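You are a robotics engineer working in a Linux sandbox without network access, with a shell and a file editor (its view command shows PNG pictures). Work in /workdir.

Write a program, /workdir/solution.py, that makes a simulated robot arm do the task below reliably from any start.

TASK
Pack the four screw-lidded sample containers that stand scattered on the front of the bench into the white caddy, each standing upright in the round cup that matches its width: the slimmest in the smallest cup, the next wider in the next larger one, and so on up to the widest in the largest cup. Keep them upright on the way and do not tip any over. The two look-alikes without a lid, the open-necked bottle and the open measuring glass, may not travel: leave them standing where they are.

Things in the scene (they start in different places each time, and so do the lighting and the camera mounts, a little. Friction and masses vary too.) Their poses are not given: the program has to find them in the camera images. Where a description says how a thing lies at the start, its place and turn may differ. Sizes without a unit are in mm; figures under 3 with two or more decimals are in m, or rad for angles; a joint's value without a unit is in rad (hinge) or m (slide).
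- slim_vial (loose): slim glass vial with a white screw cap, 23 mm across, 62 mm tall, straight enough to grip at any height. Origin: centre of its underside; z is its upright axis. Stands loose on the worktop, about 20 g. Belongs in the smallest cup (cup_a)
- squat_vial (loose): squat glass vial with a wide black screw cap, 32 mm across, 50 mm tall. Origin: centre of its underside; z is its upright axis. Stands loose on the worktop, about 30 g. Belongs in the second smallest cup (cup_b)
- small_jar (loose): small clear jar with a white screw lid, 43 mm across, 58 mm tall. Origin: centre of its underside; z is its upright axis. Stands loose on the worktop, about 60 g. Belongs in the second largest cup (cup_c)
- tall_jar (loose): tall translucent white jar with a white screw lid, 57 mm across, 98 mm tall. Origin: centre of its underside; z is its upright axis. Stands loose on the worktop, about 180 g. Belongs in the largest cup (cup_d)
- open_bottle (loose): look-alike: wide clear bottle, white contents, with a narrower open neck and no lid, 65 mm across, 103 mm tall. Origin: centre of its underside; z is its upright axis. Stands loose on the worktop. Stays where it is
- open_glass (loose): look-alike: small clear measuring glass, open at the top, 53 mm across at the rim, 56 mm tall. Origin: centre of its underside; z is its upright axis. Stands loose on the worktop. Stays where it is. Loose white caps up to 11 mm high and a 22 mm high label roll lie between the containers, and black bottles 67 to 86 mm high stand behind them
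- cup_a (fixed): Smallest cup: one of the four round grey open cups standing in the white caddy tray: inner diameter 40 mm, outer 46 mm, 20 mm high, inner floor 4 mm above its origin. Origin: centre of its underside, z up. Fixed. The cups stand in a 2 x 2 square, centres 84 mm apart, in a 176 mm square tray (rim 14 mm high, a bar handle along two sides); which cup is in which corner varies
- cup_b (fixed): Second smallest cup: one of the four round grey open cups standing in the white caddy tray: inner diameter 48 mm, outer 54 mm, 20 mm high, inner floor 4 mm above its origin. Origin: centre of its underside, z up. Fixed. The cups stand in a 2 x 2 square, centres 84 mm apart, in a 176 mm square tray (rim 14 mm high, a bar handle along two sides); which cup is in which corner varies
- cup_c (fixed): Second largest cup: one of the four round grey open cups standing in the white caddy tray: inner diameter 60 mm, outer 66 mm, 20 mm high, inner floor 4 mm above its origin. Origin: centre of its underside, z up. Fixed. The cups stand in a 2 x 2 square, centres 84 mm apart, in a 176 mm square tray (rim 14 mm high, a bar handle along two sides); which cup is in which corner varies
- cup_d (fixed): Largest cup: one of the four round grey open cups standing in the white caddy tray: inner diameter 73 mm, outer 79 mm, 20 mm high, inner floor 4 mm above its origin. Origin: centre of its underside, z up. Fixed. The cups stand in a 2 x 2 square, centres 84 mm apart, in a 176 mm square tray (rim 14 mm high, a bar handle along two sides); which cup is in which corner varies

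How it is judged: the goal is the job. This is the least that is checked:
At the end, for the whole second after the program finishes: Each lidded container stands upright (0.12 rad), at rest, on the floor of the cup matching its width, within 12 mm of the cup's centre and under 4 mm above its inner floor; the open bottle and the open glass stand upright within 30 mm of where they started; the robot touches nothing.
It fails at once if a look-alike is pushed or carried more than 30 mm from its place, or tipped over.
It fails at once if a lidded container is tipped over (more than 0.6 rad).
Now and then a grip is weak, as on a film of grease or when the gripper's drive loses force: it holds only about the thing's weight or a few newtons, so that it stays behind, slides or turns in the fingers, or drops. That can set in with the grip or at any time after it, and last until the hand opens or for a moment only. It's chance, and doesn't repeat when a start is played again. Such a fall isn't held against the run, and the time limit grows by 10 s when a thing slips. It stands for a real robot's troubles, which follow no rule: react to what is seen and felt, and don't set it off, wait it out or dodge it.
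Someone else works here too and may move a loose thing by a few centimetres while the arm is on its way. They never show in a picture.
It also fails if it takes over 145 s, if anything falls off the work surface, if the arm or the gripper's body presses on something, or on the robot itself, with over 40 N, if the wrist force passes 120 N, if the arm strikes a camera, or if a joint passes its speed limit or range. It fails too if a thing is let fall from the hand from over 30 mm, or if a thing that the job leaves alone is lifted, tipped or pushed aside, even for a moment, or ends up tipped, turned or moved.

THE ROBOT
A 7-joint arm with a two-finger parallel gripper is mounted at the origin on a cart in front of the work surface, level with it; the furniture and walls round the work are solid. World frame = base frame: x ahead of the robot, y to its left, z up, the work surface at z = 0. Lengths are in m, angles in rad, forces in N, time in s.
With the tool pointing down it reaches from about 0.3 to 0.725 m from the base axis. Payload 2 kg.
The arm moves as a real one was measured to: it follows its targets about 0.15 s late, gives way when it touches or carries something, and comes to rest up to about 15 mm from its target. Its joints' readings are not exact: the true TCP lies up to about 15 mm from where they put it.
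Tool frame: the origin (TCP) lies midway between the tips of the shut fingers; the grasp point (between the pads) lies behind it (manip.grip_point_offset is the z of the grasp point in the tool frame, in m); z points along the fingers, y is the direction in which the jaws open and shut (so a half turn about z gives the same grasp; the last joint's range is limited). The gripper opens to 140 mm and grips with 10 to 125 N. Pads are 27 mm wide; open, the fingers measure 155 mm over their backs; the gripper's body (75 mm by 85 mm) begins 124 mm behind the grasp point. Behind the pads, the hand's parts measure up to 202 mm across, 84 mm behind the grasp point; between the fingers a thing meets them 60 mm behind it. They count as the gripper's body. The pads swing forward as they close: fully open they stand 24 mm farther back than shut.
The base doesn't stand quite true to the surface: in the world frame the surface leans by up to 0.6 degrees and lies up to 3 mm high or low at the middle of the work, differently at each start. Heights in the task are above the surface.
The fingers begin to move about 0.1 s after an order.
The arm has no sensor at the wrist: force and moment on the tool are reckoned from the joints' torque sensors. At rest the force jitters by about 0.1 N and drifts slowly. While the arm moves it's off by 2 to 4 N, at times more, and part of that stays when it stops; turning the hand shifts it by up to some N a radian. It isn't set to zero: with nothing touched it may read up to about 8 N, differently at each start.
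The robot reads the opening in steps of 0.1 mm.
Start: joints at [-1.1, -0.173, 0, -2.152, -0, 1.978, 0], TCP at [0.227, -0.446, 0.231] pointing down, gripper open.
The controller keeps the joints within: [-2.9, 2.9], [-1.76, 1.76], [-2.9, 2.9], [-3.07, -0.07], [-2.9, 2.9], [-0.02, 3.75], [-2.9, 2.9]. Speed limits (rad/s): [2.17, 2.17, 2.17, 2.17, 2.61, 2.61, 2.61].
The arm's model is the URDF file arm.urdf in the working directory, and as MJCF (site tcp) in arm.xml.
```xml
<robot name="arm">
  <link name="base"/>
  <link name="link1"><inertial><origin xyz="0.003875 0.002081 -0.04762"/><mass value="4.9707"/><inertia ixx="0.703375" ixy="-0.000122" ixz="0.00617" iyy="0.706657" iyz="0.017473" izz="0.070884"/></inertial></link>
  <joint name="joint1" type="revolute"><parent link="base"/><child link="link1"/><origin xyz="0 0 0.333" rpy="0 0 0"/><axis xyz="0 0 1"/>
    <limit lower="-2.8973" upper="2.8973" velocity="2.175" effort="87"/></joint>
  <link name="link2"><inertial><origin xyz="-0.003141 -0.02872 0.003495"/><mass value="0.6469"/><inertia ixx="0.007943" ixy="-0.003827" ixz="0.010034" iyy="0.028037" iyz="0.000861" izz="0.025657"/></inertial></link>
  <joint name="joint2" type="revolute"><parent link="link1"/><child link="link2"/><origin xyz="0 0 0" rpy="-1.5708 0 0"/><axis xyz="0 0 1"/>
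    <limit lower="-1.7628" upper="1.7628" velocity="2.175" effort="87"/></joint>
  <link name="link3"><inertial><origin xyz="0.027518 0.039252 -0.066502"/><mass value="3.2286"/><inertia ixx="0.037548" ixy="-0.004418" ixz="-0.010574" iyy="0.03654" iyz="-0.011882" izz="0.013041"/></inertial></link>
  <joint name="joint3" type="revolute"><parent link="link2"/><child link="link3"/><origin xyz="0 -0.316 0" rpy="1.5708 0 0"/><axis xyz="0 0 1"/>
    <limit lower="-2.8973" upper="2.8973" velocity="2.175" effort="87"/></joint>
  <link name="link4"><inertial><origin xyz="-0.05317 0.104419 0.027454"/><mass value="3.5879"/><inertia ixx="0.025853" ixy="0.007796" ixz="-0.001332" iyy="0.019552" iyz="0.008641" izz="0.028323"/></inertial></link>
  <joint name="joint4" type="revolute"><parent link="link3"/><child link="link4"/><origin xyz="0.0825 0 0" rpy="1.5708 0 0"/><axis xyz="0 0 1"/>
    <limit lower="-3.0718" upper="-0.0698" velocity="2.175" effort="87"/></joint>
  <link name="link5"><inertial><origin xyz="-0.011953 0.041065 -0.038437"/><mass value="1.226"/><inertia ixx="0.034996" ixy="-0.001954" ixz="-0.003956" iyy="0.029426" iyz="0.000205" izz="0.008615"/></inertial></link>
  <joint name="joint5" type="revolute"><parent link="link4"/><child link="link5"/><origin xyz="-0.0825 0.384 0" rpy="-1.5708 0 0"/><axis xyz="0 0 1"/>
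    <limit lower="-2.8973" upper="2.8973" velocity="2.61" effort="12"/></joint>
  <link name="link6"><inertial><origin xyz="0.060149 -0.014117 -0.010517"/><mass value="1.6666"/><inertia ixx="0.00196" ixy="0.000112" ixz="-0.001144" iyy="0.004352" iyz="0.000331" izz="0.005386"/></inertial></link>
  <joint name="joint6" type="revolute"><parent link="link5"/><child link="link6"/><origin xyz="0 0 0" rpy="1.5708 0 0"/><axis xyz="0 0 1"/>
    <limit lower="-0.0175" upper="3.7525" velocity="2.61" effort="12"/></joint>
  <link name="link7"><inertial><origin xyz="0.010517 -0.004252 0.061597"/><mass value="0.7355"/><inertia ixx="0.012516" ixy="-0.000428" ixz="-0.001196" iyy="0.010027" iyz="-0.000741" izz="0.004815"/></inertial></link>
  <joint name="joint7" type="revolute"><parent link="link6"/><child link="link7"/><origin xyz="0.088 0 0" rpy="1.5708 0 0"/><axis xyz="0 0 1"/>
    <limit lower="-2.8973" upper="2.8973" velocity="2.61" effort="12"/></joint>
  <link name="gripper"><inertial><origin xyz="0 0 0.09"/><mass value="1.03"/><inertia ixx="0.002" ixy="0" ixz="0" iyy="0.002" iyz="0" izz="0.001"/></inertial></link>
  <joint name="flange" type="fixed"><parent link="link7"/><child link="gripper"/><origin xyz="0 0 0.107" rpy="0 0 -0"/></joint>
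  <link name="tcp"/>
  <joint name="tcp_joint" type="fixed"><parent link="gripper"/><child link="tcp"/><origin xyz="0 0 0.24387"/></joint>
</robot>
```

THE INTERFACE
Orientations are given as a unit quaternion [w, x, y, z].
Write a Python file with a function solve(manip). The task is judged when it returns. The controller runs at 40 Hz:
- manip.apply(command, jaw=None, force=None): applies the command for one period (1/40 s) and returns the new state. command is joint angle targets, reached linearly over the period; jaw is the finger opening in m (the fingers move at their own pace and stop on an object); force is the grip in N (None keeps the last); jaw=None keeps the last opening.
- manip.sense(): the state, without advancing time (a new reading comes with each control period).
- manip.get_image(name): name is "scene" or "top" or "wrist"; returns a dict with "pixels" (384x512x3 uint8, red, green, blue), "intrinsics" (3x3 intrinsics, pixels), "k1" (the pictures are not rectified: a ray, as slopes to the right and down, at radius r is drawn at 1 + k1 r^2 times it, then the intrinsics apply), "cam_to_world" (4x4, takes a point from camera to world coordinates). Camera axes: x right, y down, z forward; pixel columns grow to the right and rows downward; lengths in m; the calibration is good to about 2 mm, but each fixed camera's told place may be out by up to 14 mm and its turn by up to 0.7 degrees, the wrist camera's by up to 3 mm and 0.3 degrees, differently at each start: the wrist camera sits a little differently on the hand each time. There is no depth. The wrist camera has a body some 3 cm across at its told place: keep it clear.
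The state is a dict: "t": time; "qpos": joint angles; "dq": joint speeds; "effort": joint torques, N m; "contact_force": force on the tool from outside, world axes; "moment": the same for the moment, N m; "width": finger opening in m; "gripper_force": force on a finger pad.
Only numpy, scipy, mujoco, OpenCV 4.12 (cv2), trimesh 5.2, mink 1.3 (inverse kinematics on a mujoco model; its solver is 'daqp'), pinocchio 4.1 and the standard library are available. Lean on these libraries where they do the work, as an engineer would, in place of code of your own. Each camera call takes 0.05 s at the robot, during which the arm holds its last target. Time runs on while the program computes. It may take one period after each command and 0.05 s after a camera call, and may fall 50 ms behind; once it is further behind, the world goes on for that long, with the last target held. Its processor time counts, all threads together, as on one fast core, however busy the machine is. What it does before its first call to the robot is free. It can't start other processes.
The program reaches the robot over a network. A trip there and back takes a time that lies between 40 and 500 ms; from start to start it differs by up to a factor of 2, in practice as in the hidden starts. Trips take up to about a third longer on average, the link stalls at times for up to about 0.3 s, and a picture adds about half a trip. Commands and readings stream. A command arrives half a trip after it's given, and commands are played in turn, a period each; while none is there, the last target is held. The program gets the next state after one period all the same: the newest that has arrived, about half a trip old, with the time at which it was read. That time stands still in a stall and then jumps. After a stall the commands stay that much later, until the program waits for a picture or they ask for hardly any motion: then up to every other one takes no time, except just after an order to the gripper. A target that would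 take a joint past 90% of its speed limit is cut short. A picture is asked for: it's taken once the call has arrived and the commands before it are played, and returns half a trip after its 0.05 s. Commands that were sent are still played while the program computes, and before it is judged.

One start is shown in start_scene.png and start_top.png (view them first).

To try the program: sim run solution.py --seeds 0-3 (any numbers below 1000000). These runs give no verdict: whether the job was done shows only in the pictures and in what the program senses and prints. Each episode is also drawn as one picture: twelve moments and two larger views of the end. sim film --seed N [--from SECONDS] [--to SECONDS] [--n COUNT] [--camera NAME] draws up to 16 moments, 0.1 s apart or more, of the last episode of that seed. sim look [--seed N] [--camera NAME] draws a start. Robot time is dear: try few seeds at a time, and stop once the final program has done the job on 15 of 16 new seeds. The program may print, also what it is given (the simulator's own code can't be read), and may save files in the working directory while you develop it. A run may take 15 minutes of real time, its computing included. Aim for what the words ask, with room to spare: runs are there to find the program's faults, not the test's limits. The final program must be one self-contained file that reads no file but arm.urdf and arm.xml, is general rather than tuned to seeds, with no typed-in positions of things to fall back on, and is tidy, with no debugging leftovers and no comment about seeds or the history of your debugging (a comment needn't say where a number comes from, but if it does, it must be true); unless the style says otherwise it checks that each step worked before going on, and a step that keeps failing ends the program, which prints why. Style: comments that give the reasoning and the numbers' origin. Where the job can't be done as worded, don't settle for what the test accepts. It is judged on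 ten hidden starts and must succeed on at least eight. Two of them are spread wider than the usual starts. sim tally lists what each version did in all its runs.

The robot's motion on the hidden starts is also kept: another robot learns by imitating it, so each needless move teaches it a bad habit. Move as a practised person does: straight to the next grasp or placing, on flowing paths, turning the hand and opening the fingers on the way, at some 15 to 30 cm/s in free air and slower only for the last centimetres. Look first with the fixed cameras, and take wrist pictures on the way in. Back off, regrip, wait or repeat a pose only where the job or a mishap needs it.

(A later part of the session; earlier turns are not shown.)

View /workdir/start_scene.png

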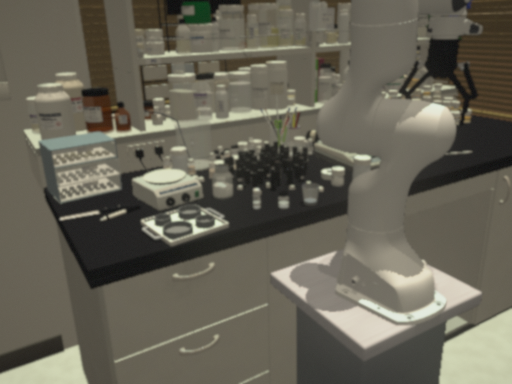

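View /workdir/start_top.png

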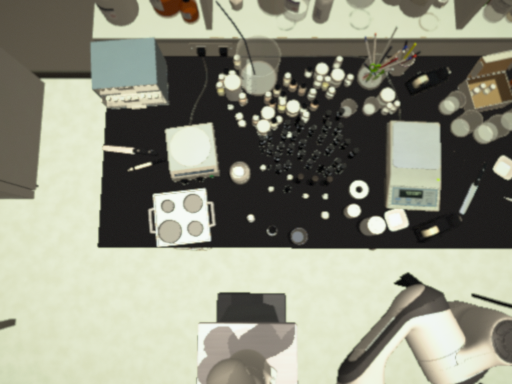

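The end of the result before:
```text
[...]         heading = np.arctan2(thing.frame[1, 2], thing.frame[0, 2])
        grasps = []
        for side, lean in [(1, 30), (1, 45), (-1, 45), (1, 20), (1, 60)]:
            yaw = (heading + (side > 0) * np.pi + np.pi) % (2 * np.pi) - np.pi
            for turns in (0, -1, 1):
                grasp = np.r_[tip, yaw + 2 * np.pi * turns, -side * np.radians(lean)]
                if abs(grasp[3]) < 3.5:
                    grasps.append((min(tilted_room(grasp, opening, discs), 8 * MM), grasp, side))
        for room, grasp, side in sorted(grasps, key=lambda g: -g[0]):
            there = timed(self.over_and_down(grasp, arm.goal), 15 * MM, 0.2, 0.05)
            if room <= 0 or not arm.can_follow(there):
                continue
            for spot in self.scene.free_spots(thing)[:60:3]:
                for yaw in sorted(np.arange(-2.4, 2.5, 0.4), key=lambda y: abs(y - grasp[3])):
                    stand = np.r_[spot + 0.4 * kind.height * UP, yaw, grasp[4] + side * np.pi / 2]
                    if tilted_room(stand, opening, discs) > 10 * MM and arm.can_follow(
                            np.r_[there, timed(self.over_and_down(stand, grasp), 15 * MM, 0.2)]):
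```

```bash
cd /workdir; sed -n 320,356p solution.py; echo ......; sed -n 900,972p solution.py; echo ......; sed -n 1250,1280p solution.py
```

```bash
cd /workdir; cat dev/wrap.py dev/drop.py dev/show.py; sim run dev/wrap.py --seeds 23-26 | tee /tmp/o
```

```text
    """
    at = np.arange(-reach - 3, reach + 3.01, 0.5)
    profile = sample(view.gray, pixels[:, None] + normals[:, None] * at[:, None])
    # Ratios are the same in shadow as in light; the 20 keeps the noise on black out of them.
    level = np.log(profile + 20)
    drop, centres = (level[:, :-4] - level[:, 4:])[:, 4:-4], at[6:-6]
    slope = -np.diff(profile)
    if faint:  # the ceiling keeps a shadow's hard edge from outbidding the outline's soft one
        drop, slope = np.minimum(abs(drop), 0.2) + 0.1 * abs(drop), abs(slope)
    best = np.argmax(drop * (1 - 0.3 * (centres / reach) ** 2), 1)
    offset = centres[best]
    for _ in range(2):  # the centroid of the slope does not shift with the exposure
        weight = np.maximum(slope, 1e-6) * np.clip(2 - abs(at[:-1] + 0.25 - offset[:, None]), 0, 1)
        offset = weight @ (at[:-1] + 0.25) / weight.sum(1)
    return offset, drop[np.arange(len(best)), best] > (0.09 if faint else 0.18)


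def fit(view, edges, frame, spread, reaches=(6, 3, 2), faint=False):
    """Pull a thing's outline onto the picture's edges by robust Gauss-Newton steps.

    `spread` says how far `frame` may be out in x, y, z and about the three axes. Returns the
    fitted frame and the share of the visible outline that lies on an edge.
    """
    frame, moved, stiffness = frame.copy(), np.zeros(6), 1 / (np.array(spread) + 1e-6) ** 2
    for reach in reaches:
        points, normals = edges(frame)
        world = transform(frame, points)
        pixels = view.project(world)
        shown = sample(view.visible, pixels[None])[0] > 0.99
        if shown.sum() < max(12, 0.12 * len(shown)):
            return frame, 0.0
        world, pixels, normals = world[shown], pixels[shown], normals[shown]
        offset, found = find_steps(view, pixels, normals, reach, faint)
        shift = np.stack([((view.project(world + 1e-4 * axis) - pixels) * normals).sum(1) / 1e-4
                          for axis in np.eye(3)], 1)
        jacobian = np.c_[shift, np.cross(world - frame[:3, 3], shift)]
        step = np.zeros(6)
......
        shot = self.manip.get_image("wrist")
        self.state = self.manip.sense()
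        # A picture takes one and a half trips and 0.05 s, which tells how slow the link is.
        self.trip = float(np.clip((self.state["t"] - before - 0.05) / 1.5, 0.04, 0.6))
        camera = self.tool() @ np.linalg.inv(self.forward(self.state["qpos"])) @ shot["cam_to_world"]
        view = View({**shot, "cam_to_world": camera}, stark=True)
        view.hide([transform(self.tool(), part) for part in finger_parts(self.state["width"])])
        return view


# ------------------------------------------------------------------------------------- the job

GRIP_FORCE = 30.0      # 17 times the heaviest container's weight
FINGER_ROOM = 14 * MM  # between each pad and the container, going in
RELEASE_ROOM = 10 * MM  # the same, coming out
SLIDE_ROOM = 6 * MM    # with HEAD_ROOM, about as far as a container can slide and still be held
BUMP = 12.0            # a rise in force that is surely a touch; moving alone accounts for 2 to 4 N
CLEAR_HEIGHT = 0.16    # of the TCP: the hand, however tilted, and its load are above all things
TRIES = 6


class Job:
    def __init__(self, manip):
        self.arm = Arm()
        self.arm.connect(manip)
        self.scene = Scene(manip.get_image("top"), manip.get_image("scene"))
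        self.in_hand = np.eye(4)  # the held container's frame in the tool's
        self.grip_width = 0.0
        self.last_held = None     # where the hand was when the grip last felt sound

    def run(self):
        while thing := self.next_thing():
            self.pack(thing)
        self.withdraw()

    def next_thing(self):
        """The container to pack next, or None.

        Taking the one that lies most on the way saves travel. The tall jar goes last, so that
        nothing has to be lifted over it in the caddy.
        """
        def cost(thing):
            detour = apart(thing.position, self.arm.goal) - apart(thing.position, self.scene.cup(thing.kind))
            return thing.kind is TALL, detour

        left = [t for t in self.scene.things if t.kind in LIDDED and not t.packed]
        return min(left, key=cost, default=None)

    def pack(self, thing):
        """See one container into its cup. Every mishap leaves the hand empty and open."""
        for _ in range(TRIES):
            try:
                if thing.lost:
                    self.retrieve(thing)
                if not thing.packed:
                    self.approach(thing)
                    self.grasp(thing)
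                    self.carry(thing)
                    self.set_down(thing)
                return
            except Mishap as mishap:
                print(f"{thing.kind.name}: {mishap}")
        raise Failure(f"{TRIES} tries at the {thing.kind.name} failed")

    # --- picking up

    def move_over(self, thing):
        """Travel to 3 cm above a container, turned and opened for the grasp."""
        arm, scene, kind = self.arm, self.scene, thing.kind
        opening = 2 * (kind.radius + FINGER_ROOM)
        yaw, _ = choose_yaw(thing.position + kind.grip_height * UP, opening, scene.obstacles(thing),
                            arm.goal[3])
        end = np.r_[thing.position + (kind.height + 30 * MM) * UP, yaw, 0]
......
                            np.r_[there, timed(self.over_and_down(stand, grasp), 15 * MM, 0.2)]):
                        return there, spot, stand
        raise Failure(f"the {kind.name} lies where the hand has no room to stand it up")

    def stand_up(self, thing):
        arm, opening = self.arm, 2 * (thing.kind.radius + RELEASE_ROOM)
        there, spot, stand = self.plan_stand_up(thing, opening)
        arm.opening = opening
        try:
            if not arm.follow(there, lambda: arm.goal[2] < 0.08 and arm.tool()[2, 3] < 0.08
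                              and arm.state["contact_force"][2] > 2 * BUMP):
                raise Mishap("the fingers met something on the way down")
            self.close_on(thing)
            above = self.goal_for(spot + 20 * MM * UP, *stand[3:])
            arm.follow(timed(self.over_and_down(above, arm.goal), 15 * MM, 0.2), self.grip_lost)
            self.check_held(thing)
            self.lower(thing, [arm.goal, self.goal_for(spot, *stand[3:])])
            self.release(thing, spot)
        finally:  # however that went, come back to pointing down
            risen = np.r_[arm.goal[:2], CLEAR_HEIGHT, arm.goal[3:]]
            arm.follow(timed([arm.goal, risen, np.r_[risen[:4], 0]], 15 * MM, 0.2))


def solve(manip):
    try:
        Job(manip).run()
        print("all four containers are packed")
    except Failure as failure:
        print(f"stopped: {failure}")
```

```text
import pickle, types, sys, time, numpy as np
S=types.ModuleType('solution');sys.modules['solution']=S
exec(compile(open('solution.py').read(),'solution.py','exec'),S.__dict__)
class Rec:
    def __init__(s,m): s.m=m;s.log=[];s.pics=[];s.arm=None
    def sense(s): return s.m.sense()
    def apply(s,c,j=None,f=None):
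        st=s.m.apply(c,j,f);s.log.append((s.arm.goal.copy(),np.array(c),st,j,s.arm.angles.copy()));return st
    def get_image(s,n):
        im=s.m.get_image(n);s.pics.append((len(s.log),n,im,s.m.sense()));return im
def solve(manip):
    r=Rec(manip);ev=[]
    oc=S.Arm.connect
    def conn(a,m): r.arm=a;oc(a,m)
    S.Arm.connect=conn
    def trace(cls,name):
        f=getattr(cls,name)
        def g(self,*a,**k):
            n0=len(r.log)
            try: return f(self,*a,**k)
            finally:
                t=a[0] if a and hasattr(a[0],'kind') else None
                ev.append((name,n0,len(r.log),len(r.pics),t and t.kind.name,t and t.frame.copy(),getattr(self,'in_hand',None),self.scene.caddy.copy(),t and t.kind.cup_radius and self.scene.cup(t.kind)))
        setattr(cls,name,g)
    for n in dir(S.Job):
        if n in('approach','grasp','carry','set_down','withdraw','retrieve','stand_up','put_back'): trace(S.Job,n)
    fits=[];of=S.fit
    def fit(view,edges,frame,*a,**k):
        o=of(view,edges,frame,*a,**k);fits.append((len(r.pics)-1,view.camera,o[0].copy(),o[1],edges(o[0])[0]));return o
    S.fit=fit
    try: S.solve(r)
    finally:
        tag='%04d'%(int(r.pics[0][2]['cam_to_world'][:3,3].sum()*1e7)%10000);print('tag',tag)
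        pickle.dump((r.log,r.pics,ev,fits),open('data/run_%s.pkl'%tag,'wb'))
import numpy as np
src=open('dev/wrap.py').read();W={};exec(src,W);S=W['S'];Rec=W['Rec']
st=dict(at=None,n=0,done=set())
rng=np.random.default_rng()
oa=Rec.apply
def apply(s,c,j=None,f=None):
    if st['at'] is not None:
        if st['n']>0 or np.linalg.norm(s.arm.goal[:2]-st['p'])>st['at']:
            if st['n']==0: print('DROP at',np.round(s.arm.goal[:3],3))
            st['n']+=1;j=st['w']
            if st['n']>7: st['at']=None
    return oa(s,c,j,f)
Rec.apply=apply
oc=S.Job.carry
def carry(self,thing):
    if thing.kind.name not in st['done'] and (not ONLY or thing.kind.name.split()[0] in ONLY) and len(st['done'])<MAXN:
        st['done'].add(thing.kind.name)
        st.update(at=rng.uniform(*RANGE)*S.apart(thing.position,self.scene.cup(thing.kind)),n=0,p=thing.position[:2].copy(),w=2*thing.kind.radius+.004)
    try: oc(self,thing)
    except S.Failure as e:
        if not SKIP: raise
        print('FAIL',thing.kind.name,e);thing.packed=True;raise S.Mishap('skip')
S.Job.carry=carry
SKIP=False;ONLY=[];MAXN=4;RANGE=(.05,.3)
solve=W['solve']
import sys;sys.path.insert(0,'/workdir')
from util import *
import solution as S
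from an1 import fk
np.set_printoptions(precision=1,suppress=True,linewidth=220)
def run(tag,pic=True):
    log,pics,ev,fits=pickle.load(open(f'../data/run_{tag}.pkl','rb'));print('==',tag)
    for name,a,b,npic,kind,fr,ih,cad,cup in ev:
        b=min(b,len(log));s=log[b-1][2] if name not in('approach',) else pics[npic-1][3];g=log[b-1][0];X=fk(s['qpos']+S.Arm.READING_ERROR)
        line='%-9s %-10s %4d-%4d t=%5.1f goal'%(name,kind,a,b,s['t'])+str(g[:3]*1e3)+' yaw %.2f'%g[3]
        if name=='approach': line+=' pos'+str(fr[:3,3]*1e3)+' err'+str((X[:3,3]-g[:3])*1e3)
        if name=='grasp' and ih is not None: line+=' inhand'+str(ih[:3,3]*1e3)+' err'+str((X[:3,3]-g[:3])*1e3)+' w %.1f F %.0f'%(pics[npic-1][3]['width']*1e3,pics[npic-1][3]['gripper_force'])
        if name=='set_down': line+=' off'+str((fr[:3,3]-cup)*1e3)+' caddy'+str(cad[:3,3]*1e3)+' dF %.1f'%(max(l[2]['contact_force'][2] for l in log[a:b])-log[a][2]['contact_force'][2])
        if name=='carry': w=[l[2]['width']*1e3 for l in log[a:b]];line+=' w %.1f..%.1f Fmin %.0f zmax %.0f'%(min(w),max(w),min(l[2]['gripper_force'] for l in log[a:b]),max(l[0][2] for l in log[a:b])*1e3)
        if name!='x': line+=' sup'+str([round(f[3],2) for f in fits if f[0]==npic-1][:3]) if name!='carry' else ''
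        print(line)
    if not pic: return
    ims=[]
    for i,(k,n,im,s) in enumerate(pics):
        a=gam(im['pixels'],.7).copy()
        for j,cam,fr,sup,pts in fits:
            if j==i:
                for u in proj(dict(im,cam_to_world=cam),S.transform(fr,pts)): cv2.circle(a,(int(round(u[0])),int(round(u[1]))),0,(255,0,0) if sup<.6 else (0,255,0),2)
        cv2.putText(a,'%d t=%.1f'%(i,s['t']),(5,20),0,.6,(255,255,0),2);ims.append(a)
    ims=ims[1:];ims+=[ims[0]*0]*(-len(ims)%4)
    save(f'r{tag}.png',np.vstack([np.hstack(ims[i:i+4]) for i in range(0,len(ims),4)][:5]))
if __name__=='__main__':
    for t in sys.argv[1:]: run(t)
seed 23: ran (37.34 s, 0.28 s of it while the program computed)
  peaks (forces smoothed over 0.04 s; joint_speed as a share of its limit): {'wrist_N': 6.74, 'joint_speed': 0.58}; upsets: ['slim_vial was moved 27 mm at 5.1 s']
  printed:
    all four containers are packed
    tag 3463
seed 24: ran (38.46 s, 0.28 s of it while the program computed)
  peaks (forces smoothed over 0.04 s; joint_speed as a share of its limit): {'wrist_N': 15.96, 'joint_speed': 0.46}; upsets: ['slim_vial was moved 35 mm at 2.0 s']
  printed:
    all four containers are packed
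    tag 7951
seed 25: ran (34.61 s, 0.29 s of it while the program computed)
  peaks (forces smoothed over 0.04 s; joint_speed as a share of its limit): {'wrist_N': 6.77, 'joint_speed': 0.6}
  printed:
    all four containers are packed
    tag 3218
seed 26: ran (30.97 s, 0.26 s of it while the program computed)
  peaks (forces smoothed over 0.04 s; joint_speed as a share of its limit): {'wrist_N': 9.4, 'joint_speed': 0.37}
  printed:
    all four containers are packed
    tag 7364
seed 23 drawn, picture: /workdir/pics/film_86_23.png
seed 24 drawn, picture: /workdir/pics/film_86_24.png
seed 25 drawn, picture: /workdir/pics/film_86_25.png
seed 26 drawn, picture: /workdir/pics/film_86_26.png
4 run
```

```bash
cd /workdir/dev; python show.py $(grep tag /tmp/o | awk '{print $2}')
```

View /workdir/pics/film_86_24.png

```text
== 3463
approach  squat vial    0-  72 t=  2.7 goal[ 502.4 -376.2  125. ] yaw -2.34 pos[ 497.8 -375.7    0.8] err[-1.3 -1.6 -0.8] sup[1.0, 1.0, 0.24]
grasp     squat vial   72- 121 t=  3.9 goal[ 497.8 -375.7   25.8] yaw -2.34 inhand[-1.7 -0.5 24.8] err[-1.9 -0.6 -0.4] w 29.2 F 29 sup[0.46]
carry     squat vial  121- 257 t=  7.5 goal[476.5 337.1  82.4] yaw -1.38 w 29.2..30.1 Fmin 17 zmax 156
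set_down  squat vial  257- 368 t= 10.8 goal[481.4 336.2  27.4] yaw -1.38 off[-0.1 -0.3  0. ] caddy[514.1 288.3   2.7] dF 9.9 sup[0.92, 0.92]
approach  small jar   368- 490 t= 14.2 goal[ 442.  -309.2   90.2] yaw -1.38 pos[ 445.4 -310.4    3. ] err[-0.  -1.1 -0.6] sup[1.0, 1.0, 0.26]
grasp     small jar   490- 531 t= 15.2 goal[ 445.4 -310.4   30. ] yaw -1.38 inhand[ 0.  -0.4 27. ] err[-0.3 -0.6 -0.2] w 37.9 F 30 sup[1.0]
carry     small jar   531- 657 t= 18.6 goal[563.4 320.6  86.3] yaw -1.38 w 37.9..37.9 Fmin 30 zmax 158
set_down  small jar   657- 712 t= 20.2 goal[563.6 320.9  37.6] yaw -1.38 off[-1.  -0.6  0. ] caddy[514.2 288.5   2.3] dF 20.2 sup[0.88]
approach  slim vial   712- 792 t= 22.5 goal[519.6 -42.  125. ] yaw -1.38 pos[542.4 -25.8   3.4] err[-0.9 -0.2 -0.4] sup[1.0, 1.0, 0.9]
grasp     slim vial   792- 880 t= 24.7 goal[542.4 -25.8  30.4] yaw -0.05 inhand[ 1.1 -0.2 27.4] err[-0.3 -0.2  0.3] w 20.4 F 30 sup[1.0]
carry     slim vial   880- 957 t= 26.9 goal[545.5 238.6  86.9] yaw -0.05 w 20.4..20.4 Fmin 30 zmax 158
set_down  slim vial   957-1011 t= 28.4 goal[546.9 240.8  39.7] yaw -0.05 off[0.7 0.3 0. ] caddy[515.6 290.7   2.6] dF 14.7 sup[0.82]
approach  tall jar   1011-1074 t= 30.2 goal[474.6  30.1 131.5] yaw 0.51 pos[475.3  33.    3.8] err[-1.  -0.7  0.3] sup[1.0, 0.98]
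grasp     tall jar   1074-1117 t= 31.3 goal[475.3  33.   58.8] yaw 0.51 inhand[ 0.5 -0.7 55.4] err[-0.4 -0.3  0.1] w 52.3 F 31 sup[1.0]
carry     tall jar   1117-1190 t= 33.4 goal[465.7 257.4 115.1] yaw 0.51 w 52.3..52.3 Fmin 31 zmax 186
set_down  tall jar   1190-1243 t= 34.9 goal[465.2 258.2  68.2] yaw 0.51 off[-0.4 -0.4  0. ] caddy[515.1 291.4   2.7] dF 7.8 sup[0.95]
withdraw  None       1243-1275 t= 35.7 goal[465.2 258.2 160. ] yaw 0.51 sup[0.86, 0.77]
== 7951
approach  small jar     0-  81 t=  3.2 goal[ 593.9 -342.4   88. ] yaw -2.02 pos[ 598.4 -365.3    0.8] err[-1.  -1.9 -0.7] sup[1.0, 0.18, 0.0]
grasp     small jar    81- 125 t=  4.3 goal[ 598.4 -365.3   27.8] yaw -2.02 inhand[-1.   2.4 26.6] err[-0.9 -0.7 -0.6] w 36.8 F 30 sup[1.0]
carry     small jar   125- 269 t=  8.2 goal[531.9 366.3  83.5] yaw -1.39 w 36.8..36.8 Fmin 30 zmax 158
set_down  small jar   269- 331 t= 10.1 goal[544.2 353.7  42.3] yaw -1.39 off[ 0.3 -1.3  0. ] caddy[499.3 312.7   0.5] dF 12.6 sup[0.87, 0.86]
approach  slim vial   331- 440 t= 13.2 goal[ 465.8 -203.9   92. ] yaw -1.39 pos[ 434.6 -217.     0.3] err[ 0.1 -0.5 -1.2] sup[1.0, 0.47, 1.0]
grasp     slim vial   440- 488 t= 14.4 goal[ 434.6 -217.    27.3] yaw -1.39 inhand[-3.5  2.2 26.6] err[-0.8 -1.6 -0.7] w 20.2 F 30 sup[0.94]
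carry     slim vial   488- 628 t= 18.2 goal[460.7 352.2  83.3] yaw -1.34 w 19.8..22.3 Fmin 1 zmax 152
set_down  slim vial   628- 690 t= 20.1 goal[460.8 352.   44.3] yaw -1.34 off[-0.3 -0.4  0. ] caddy[499.4 312.5   1.3] dF 51.2 sup[0.89]
approach  squat vial  690- 770 t= 22.6 goal[510.  -13.1 119.9] yaw -1.34 pos[513.8 -14.   -0. ] err[-1.1 -0.6 -0.3] sup[1.0, 0.04, 0.91]
grasp     squat vial  770- 818 t= 23.8 goal[513.8 -14.   25. ] yaw -1.34 inhand[ 1.   2.2 25.2] err[-0.9 -0.2  0. ] w 27.9 F 29 sup[1.0]
carry     squat vial  818- 897 t= 26.1 goal[458.9 272.4  82.3] yaw -1.34 w 27.9..27.9 Fmin 29 zmax 115
set_down  squat vial  897- 965 t= 28.1 goal[458.9 272.7  37.1] yaw -1.34 off[-0.9 -0.6  0. ] caddy[499.4 312.9   1.7] dF 17.2 sup[0.86]
approach  tall jar    965-1045 t= 30.5 goal[ 482.2 -101.2  127.9] yaw -1.34 pos[ 481.9 -100.8    0.1] err[-0.5 -0.6 -0.5] sup[1.0, 0.78]
grasp     tall jar   1045-1088 t= 31.6 goal[ 481.9 -100.8   55.1] yaw -1.34 inhand[-0.2  2.5 55.7] err[-1.  -0.6  0.2] w 53.2 F 31 sup[1.0]
carry     tall jar   1088-1177 t= 34.1 goal[543.4 270.8 113.1] yaw -1.34 w 53.2..53.2 Fmin 30 zmax 187
set_down  tall jar   1177-1239 t= 36.0 goal[543.5 270.8  69.5] yaw -1.34 off[-1.2 -0.2  0. ] caddy[499.3 312.8   1.5] dF 33.2 sup[0.8]
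withdraw  None       1239-1270 t= 36.8 goal[543.5 270.8 160. ] yaw -1.34 sup[0.8, 0.65, 0.71]
== 3218
approach  small jar     0-  83 t=  3.2 goal[457.6 -85.2  88. ] yaw -1.09 pos[466.2 -91.1   0.3] err[-0.2 -1.9 -1.1] sup[1.0, 1.0, 0.98]
grasp     small jar    83- 124 t=  4.3 goal[466.2 -91.1  27.3] yaw -1.09 inhand[-0.3  2.2 27.2] err[-0.4 -0.9 -0. ] w 36.9 F 30 sup[1.0]
carry     small jar   124- 213 t=  6.8 goal[539.9 296.6  84.2] yaw -1.09 w 36.9..36.9 Fmin 30 zmax 118
set_down  small jar   213- 273 t=  8.7 goal[548.4 298.4  36.4] yaw -1.09 off[-0.3 -0.9  0. ] caddy[501.2 259.   -0.5] dF 14.8 sup[0.83, 0.83]
approach  slim vial   273- 338 t= 10.6 goal[552.6 103.7  92.7] yaw -0.16 pos[555.4 104.8   0.7] err[-0.2 -0.2  0.1] sup[0.97]
grasp     slim vial   338- 380 t= 11.7 goal[555.4 104.8  27.7] yaw -0.16 inhand[-0.3  2.4 27.1] err[ 0.3 -0.7  0. ] w 20.4 F 30 sup[1.0]
carry     slim vial   380- 430 t= 13.3 goal[456.8 222.7  83.6] yaw -0.16 w 20.4..20.4 Fmin 30 zmax 84
set_down  slim vial   430- 490 t= 15.1 goal[459.4 222.7  37.7] yaw -0.16 off[1.  0.1 0. ] caddy[503.9 258.9  -1.5] dF 8.0 sup[0.88]
approach  squat vial  490- 573 t= 17.5 goal[ 507.6 -153.2  125. ] yaw 0.11 pos[ 510.9 -151.8    0.7] err[-0.3 -0.6 -0.5] sup[1.0, 1.0, 0.1]
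grasp     squat vial  573- 623 t= 18.8 goal[ 510.9 -151.8   25.7] yaw -0.04 inhand[ 0.7  1.4 25.2] err[-0.3 -0.5  0. ] w 27.9 F 30 sup[0.95]
carry     squat vial  623- 717 t= 21.4 goal[541.9 215.1  81.3] yaw -0.04 w 27.9..27.9 Fmin 30 zmax 151
set_down  squat vial  717- 777 t= 23.3 goal[542.2 215.4  34.8] yaw -0.04 off[0.8 0.  0. ] caddy[504.2 259.2  -1.3] dF 8.2 sup[0.85]
approach  tall jar    777- 868 t= 25.9 goal[ 447.7 -217.3  128.7] yaw -0.04 pos[ 447.4 -216.8    1. ] err[-0.5 -0.6 -0.5] sup[1.0, 0.92, 0.1]
grasp     tall jar    868- 911 t= 26.9 goal[ 447.4 -216.8   56. ] yaw -0.04 inhand[ 0.3  2.1 55.4] err[-0.7 -0.6  0.1] w 52.8 F 31 sup[1.0]
carry     tall jar    911-1018 t= 30.0 goal[465.5 306.5 111.7] yaw -0.04 w 52.8..52.8 Fmin 31 zmax 155
set_down  tall jar   1018-1089 t= 32.1 goal[465.6 306.4  64.9] yaw -0.04 off[-0.1  0.   0. ] caddy[504.4 259.   -1. ] dF 11.8 sup[0.88]
withdraw  None       1089-1121 t= 32.9 goal[465.6 306.4 160. ] yaw -0.04 sup[0.95, 0.88, 0.76]
== 7364
approach  small jar     0-  71 t=  2.7 goal[ 455.8 -174.4  125. ] yaw -1.09 pos[ 471.2 -192.8   -1.2] err[-0.7 -1.3 -0. ] sup[1.0, 0.1, 1.0]
grasp     small jar    71- 126 t=  4.1 goal[ 471.2 -192.8   25.8] yaw -1.09 inhand[-0.4  1.  27.5] err[-0.6 -0.6  0.2] w 36.9 F 30 sup[1.0]
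carry     small jar   126- 218 t=  6.6 goal[460.8 147.1  84. ] yaw -1.09 w 36.9..36.9 Fmin 30 zmax 158
set_down  small jar   218- 284 t=  8.5 goal[462.8 147.5  35. ] yaw -1.09 off[ 0.  -0.4  0. ] caddy[499.8 192.9  -3.6] dF 22.8 sup[0.82, 0.82]
approach  slim vial   284- 325 t=  9.8 goal[438.5  58.5  92. ] yaw -1.09 pos[438.9  59.2  -1.1] err[-2.1 -0.6  0.8] sup[0.95, 0.79]
grasp     slim vial   325- 367 t= 10.8 goal[438.9  59.2  25.9] yaw -1.09 inhand[-0.5  1.1 27.1] err[-0.5 -0.5 -0.1] w 20.0 F 31 sup[1.0]
carry     slim vial   367- 427 t= 12.6 goal[539.1 238.8  81.3] yaw -0.83 w 20.0..20.0 Fmin 31 zmax 121
set_down  slim vial   427- 481 t= 14.2 goal[539.5 239.4  35.6] yaw -0.83 off[ 0.1 -0.2  0. ] caddy[500.3 193.5  -2.7] dF 6.1 sup[0.93]
approach  squat vial  481- 550 t= 16.1 goal[483.2 -27.5 118.7] yaw -1.31 pos[482.6 -27.1  -0.9] err[-0.8 -0.5 -0.2] sup[1.0, 0.84]
grasp     squat vial  550- 598 t= 17.3 goal[482.6 -27.1  24.1] yaw -1.31 inhand[-1.1  1.8 25.5] err[-1.1 -0.7  0.3] w 28.3 F 29 sup[0.92]
carry     squat vial  598- 670 t= 19.4 goal[547.5 156.7  80.2] yaw -0.37 w 28.3..28.3 Fmin 29 zmax 112
set_down  squat vial  670- 725 t= 21.0 goal[549.2 157.8  34.1] yaw -0.37 off[ 0.7 -0.1  0. ] caddy[502.  194.6  -3.7] dF 11.0 sup[0.9]
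approach  tall jar    725- 795 t= 23.0 goal[ 442.5 -111.4  126.7] yaw -0.55 pos[ 443.9 -111.    -1.1] err[-0.5 -0.6  0.2] sup[1.0, 0.25, 0.07]
grasp     tall jar    795- 838 t= 24.1 goal[ 443.9 -111.    53.9] yaw -0.55 inhand[ 0.1  1.3 55.4] err[-0.2 -0.6  0.1] w 52.7 F 31 sup[1.0]
carry     tall jar    838- 931 t= 26.6 goal[457.  233.8 109.5] yaw -0.58 w 51.9..52.7 Fmin 28 zmax 182
set_down  tall jar    931- 991 t= 28.5 goal[456.3 233.1  66.4] yaw -0.58 off[-0.4 -0.3  0. ] caddy[501.2 193.9  -3.1] dF 30.2 sup[0.99]
withdraw  None        991-1023 t= 29.2 goal[456.3 233.1 160. ] yaw -0.58 sup[0.9, 0.82, 0.54]
```

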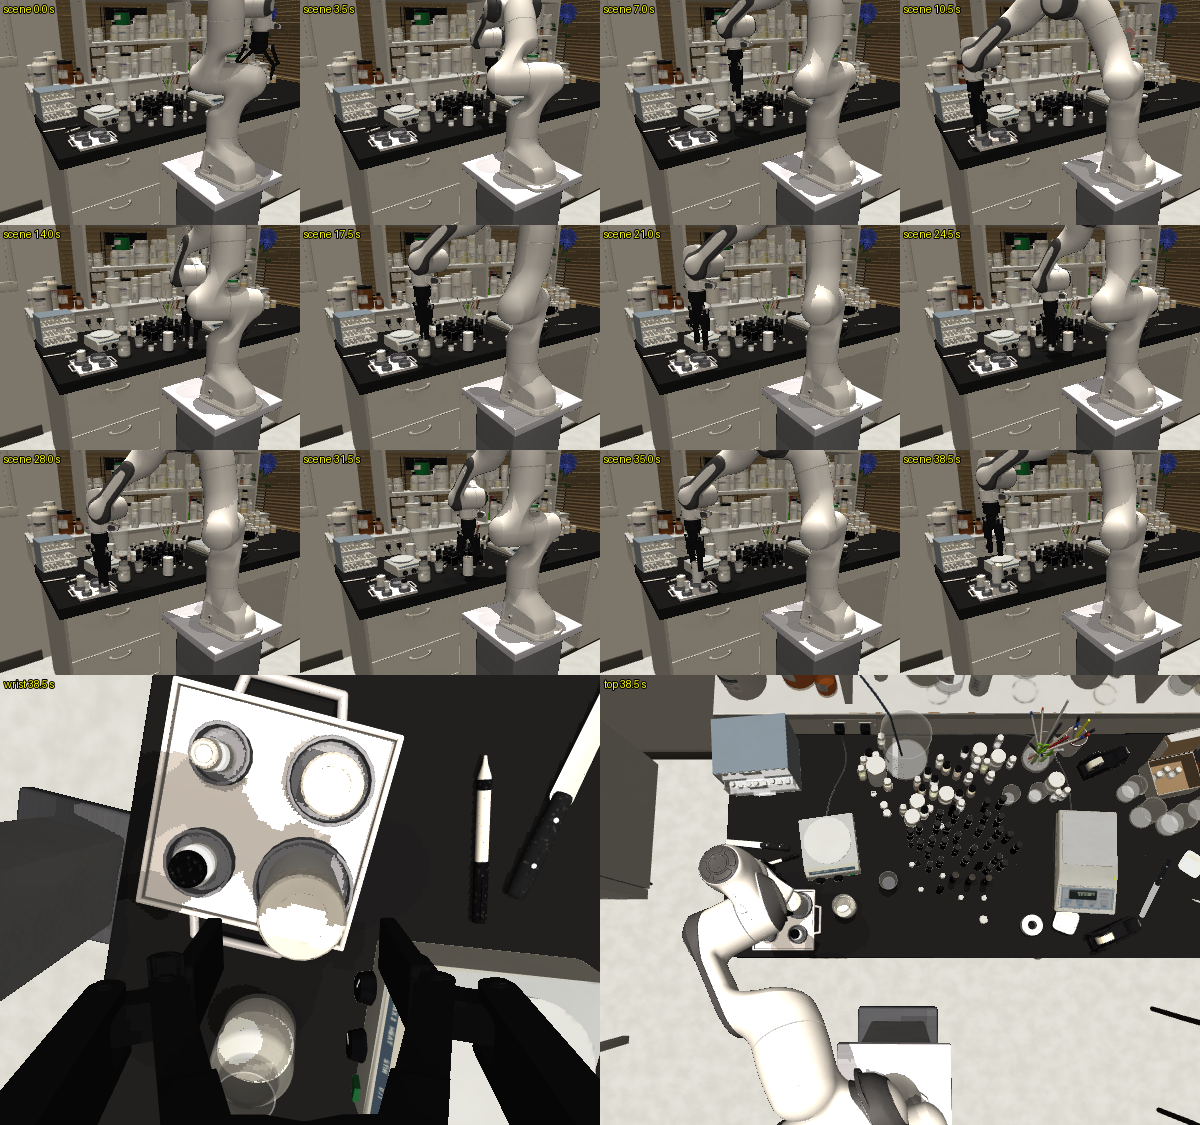

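```bash
cd /workdir/dev; cat tr.py; python tr.py 7951 660 692; python tr.py 7364 960 992;  python tr.py 3463 280 368 | awk 'NR%3==0'
```

View /workdir/pics/r3463.png

```text
from show import *
log,pics,ev,fits=pickle.load(open(f'../data/run_{sys.argv[1]}.pkl','rb'));last=None
for i in range(int(sys.argv[2]),int(sys.argv[3])):
    g,c,s,j,q=log[i];key=(s['width'],s['gripper_force'])
    if last is None or abs(key[0]-last[0])>.00015 or abs(key[1]-last[1])>.5 or i%10==0: print(i,round(s['t'],2),g[:3]*1e3,fk(s['qpos']+S.Arm.READING_ERROR)[:3,3]*1e3,s['contact_force'],round(s['width']*1e3,1),round(s['gripper_force'],1),j);last=key
660 19.32 [460.8 352.   33.5] [460.6 351.6  44.4] [-1.2 -3.7  9.4] 19.8 35.9 0.0
670 19.58 [460.8 352.   33.2] [460.6 351.7  44.3] [-1.8 -3.4 13.8] 19.8 36.3 0.0
680 19.82 [460.8 352.   41.5] [460.6 351.6  44.3] [-2.1 -3.6 14.8] 19.8 36.4 0.043
688 20.02 [460.8 352.   44.3] [460.7 351.7  44.4] [-1.  -2.1  8.4] 20.7 23.3 0.043
689 20.05 [460.8 352.   44.3] [460.7 351.7  44.5] [-1.  -2.2  1. ] 27.6 0.0 0.043
690 20.07 [460.8 352.   44.4] [460.7 351.7  44.5] [-0.  -1.   0.7] 33.8 0.0 0.043
691 20.11 [460.8 352.   44.6] [460.7 351.7  44.9] [ 0.1 -0.6  0.8] 41.3 0.0 0.043
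960 27.77 [456.3 233.1  60.9] [455.9 232.9  66.7] [ 1.1 -0.9 -1.5] 51.9 33.9 0.0
961 27.78 [456.3 233.1  60.6] [455.8 232.9  66.5] [-1.7 -1.2  8.3] 51.9 34.9 0.0
962 27.82 [456.3 233.1  60.3] [455.9 232.9  66.5] [-0.1 -0.4  3.8] 51.9 34.4 0.0
970 28.02 [456.3 233.1  59.9] [456.  233.   66.5] [-0.9 -1.1  6.4] 51.9 34.6 0.0
980 28.26 [456.3 233.1  59.9] [456.  233.   66.4] [-0.5 -1.7  7.5] 51.9 34.6 0.077
989 28.49 [456.3 233.1  66.4] [456.  233.   66.5] [ 0.7 -1.1 -2.6] 54.2 4.6 0.077
990 28.52 [456.3 233.1  66.4] [456.  233.   66.5] [-0.5 -0.7 -0.3] 59.9 0.0 0.077
991 28.54 [456.3 233.1  66.5] [456.1 233.1  66.7] [1.2 0.7 0. ] 66.0 0.0 0.077
300 9.07 [481.4 336.2  32.7] [479.7 334.9  31.8] [-3.   1.1 -0.9] 30.1 16.7 0.0
330 9.83 [481.4 336.2  28.7] [480.2 335.1  29.4] [-5.2  0.2  1.5] 30.3 16.6 0.0
347 10.25 [481.4 336.2  24.7] [480.4 335.3  27.2] [-4.3 -1.3 10.4] 30.5 21.7 0.0
351 10.35 [481.4 336.2  24.7] [481.4 336.   27.4] [-2.8 -0.6  0.8] 30.7 13.7 0.0
364 10.68 [481.4 336.2  27.4] [481.4 336.   27.4] [-3.1  0.2  2.2] 30.7 15.4 0.052000000000000005
```

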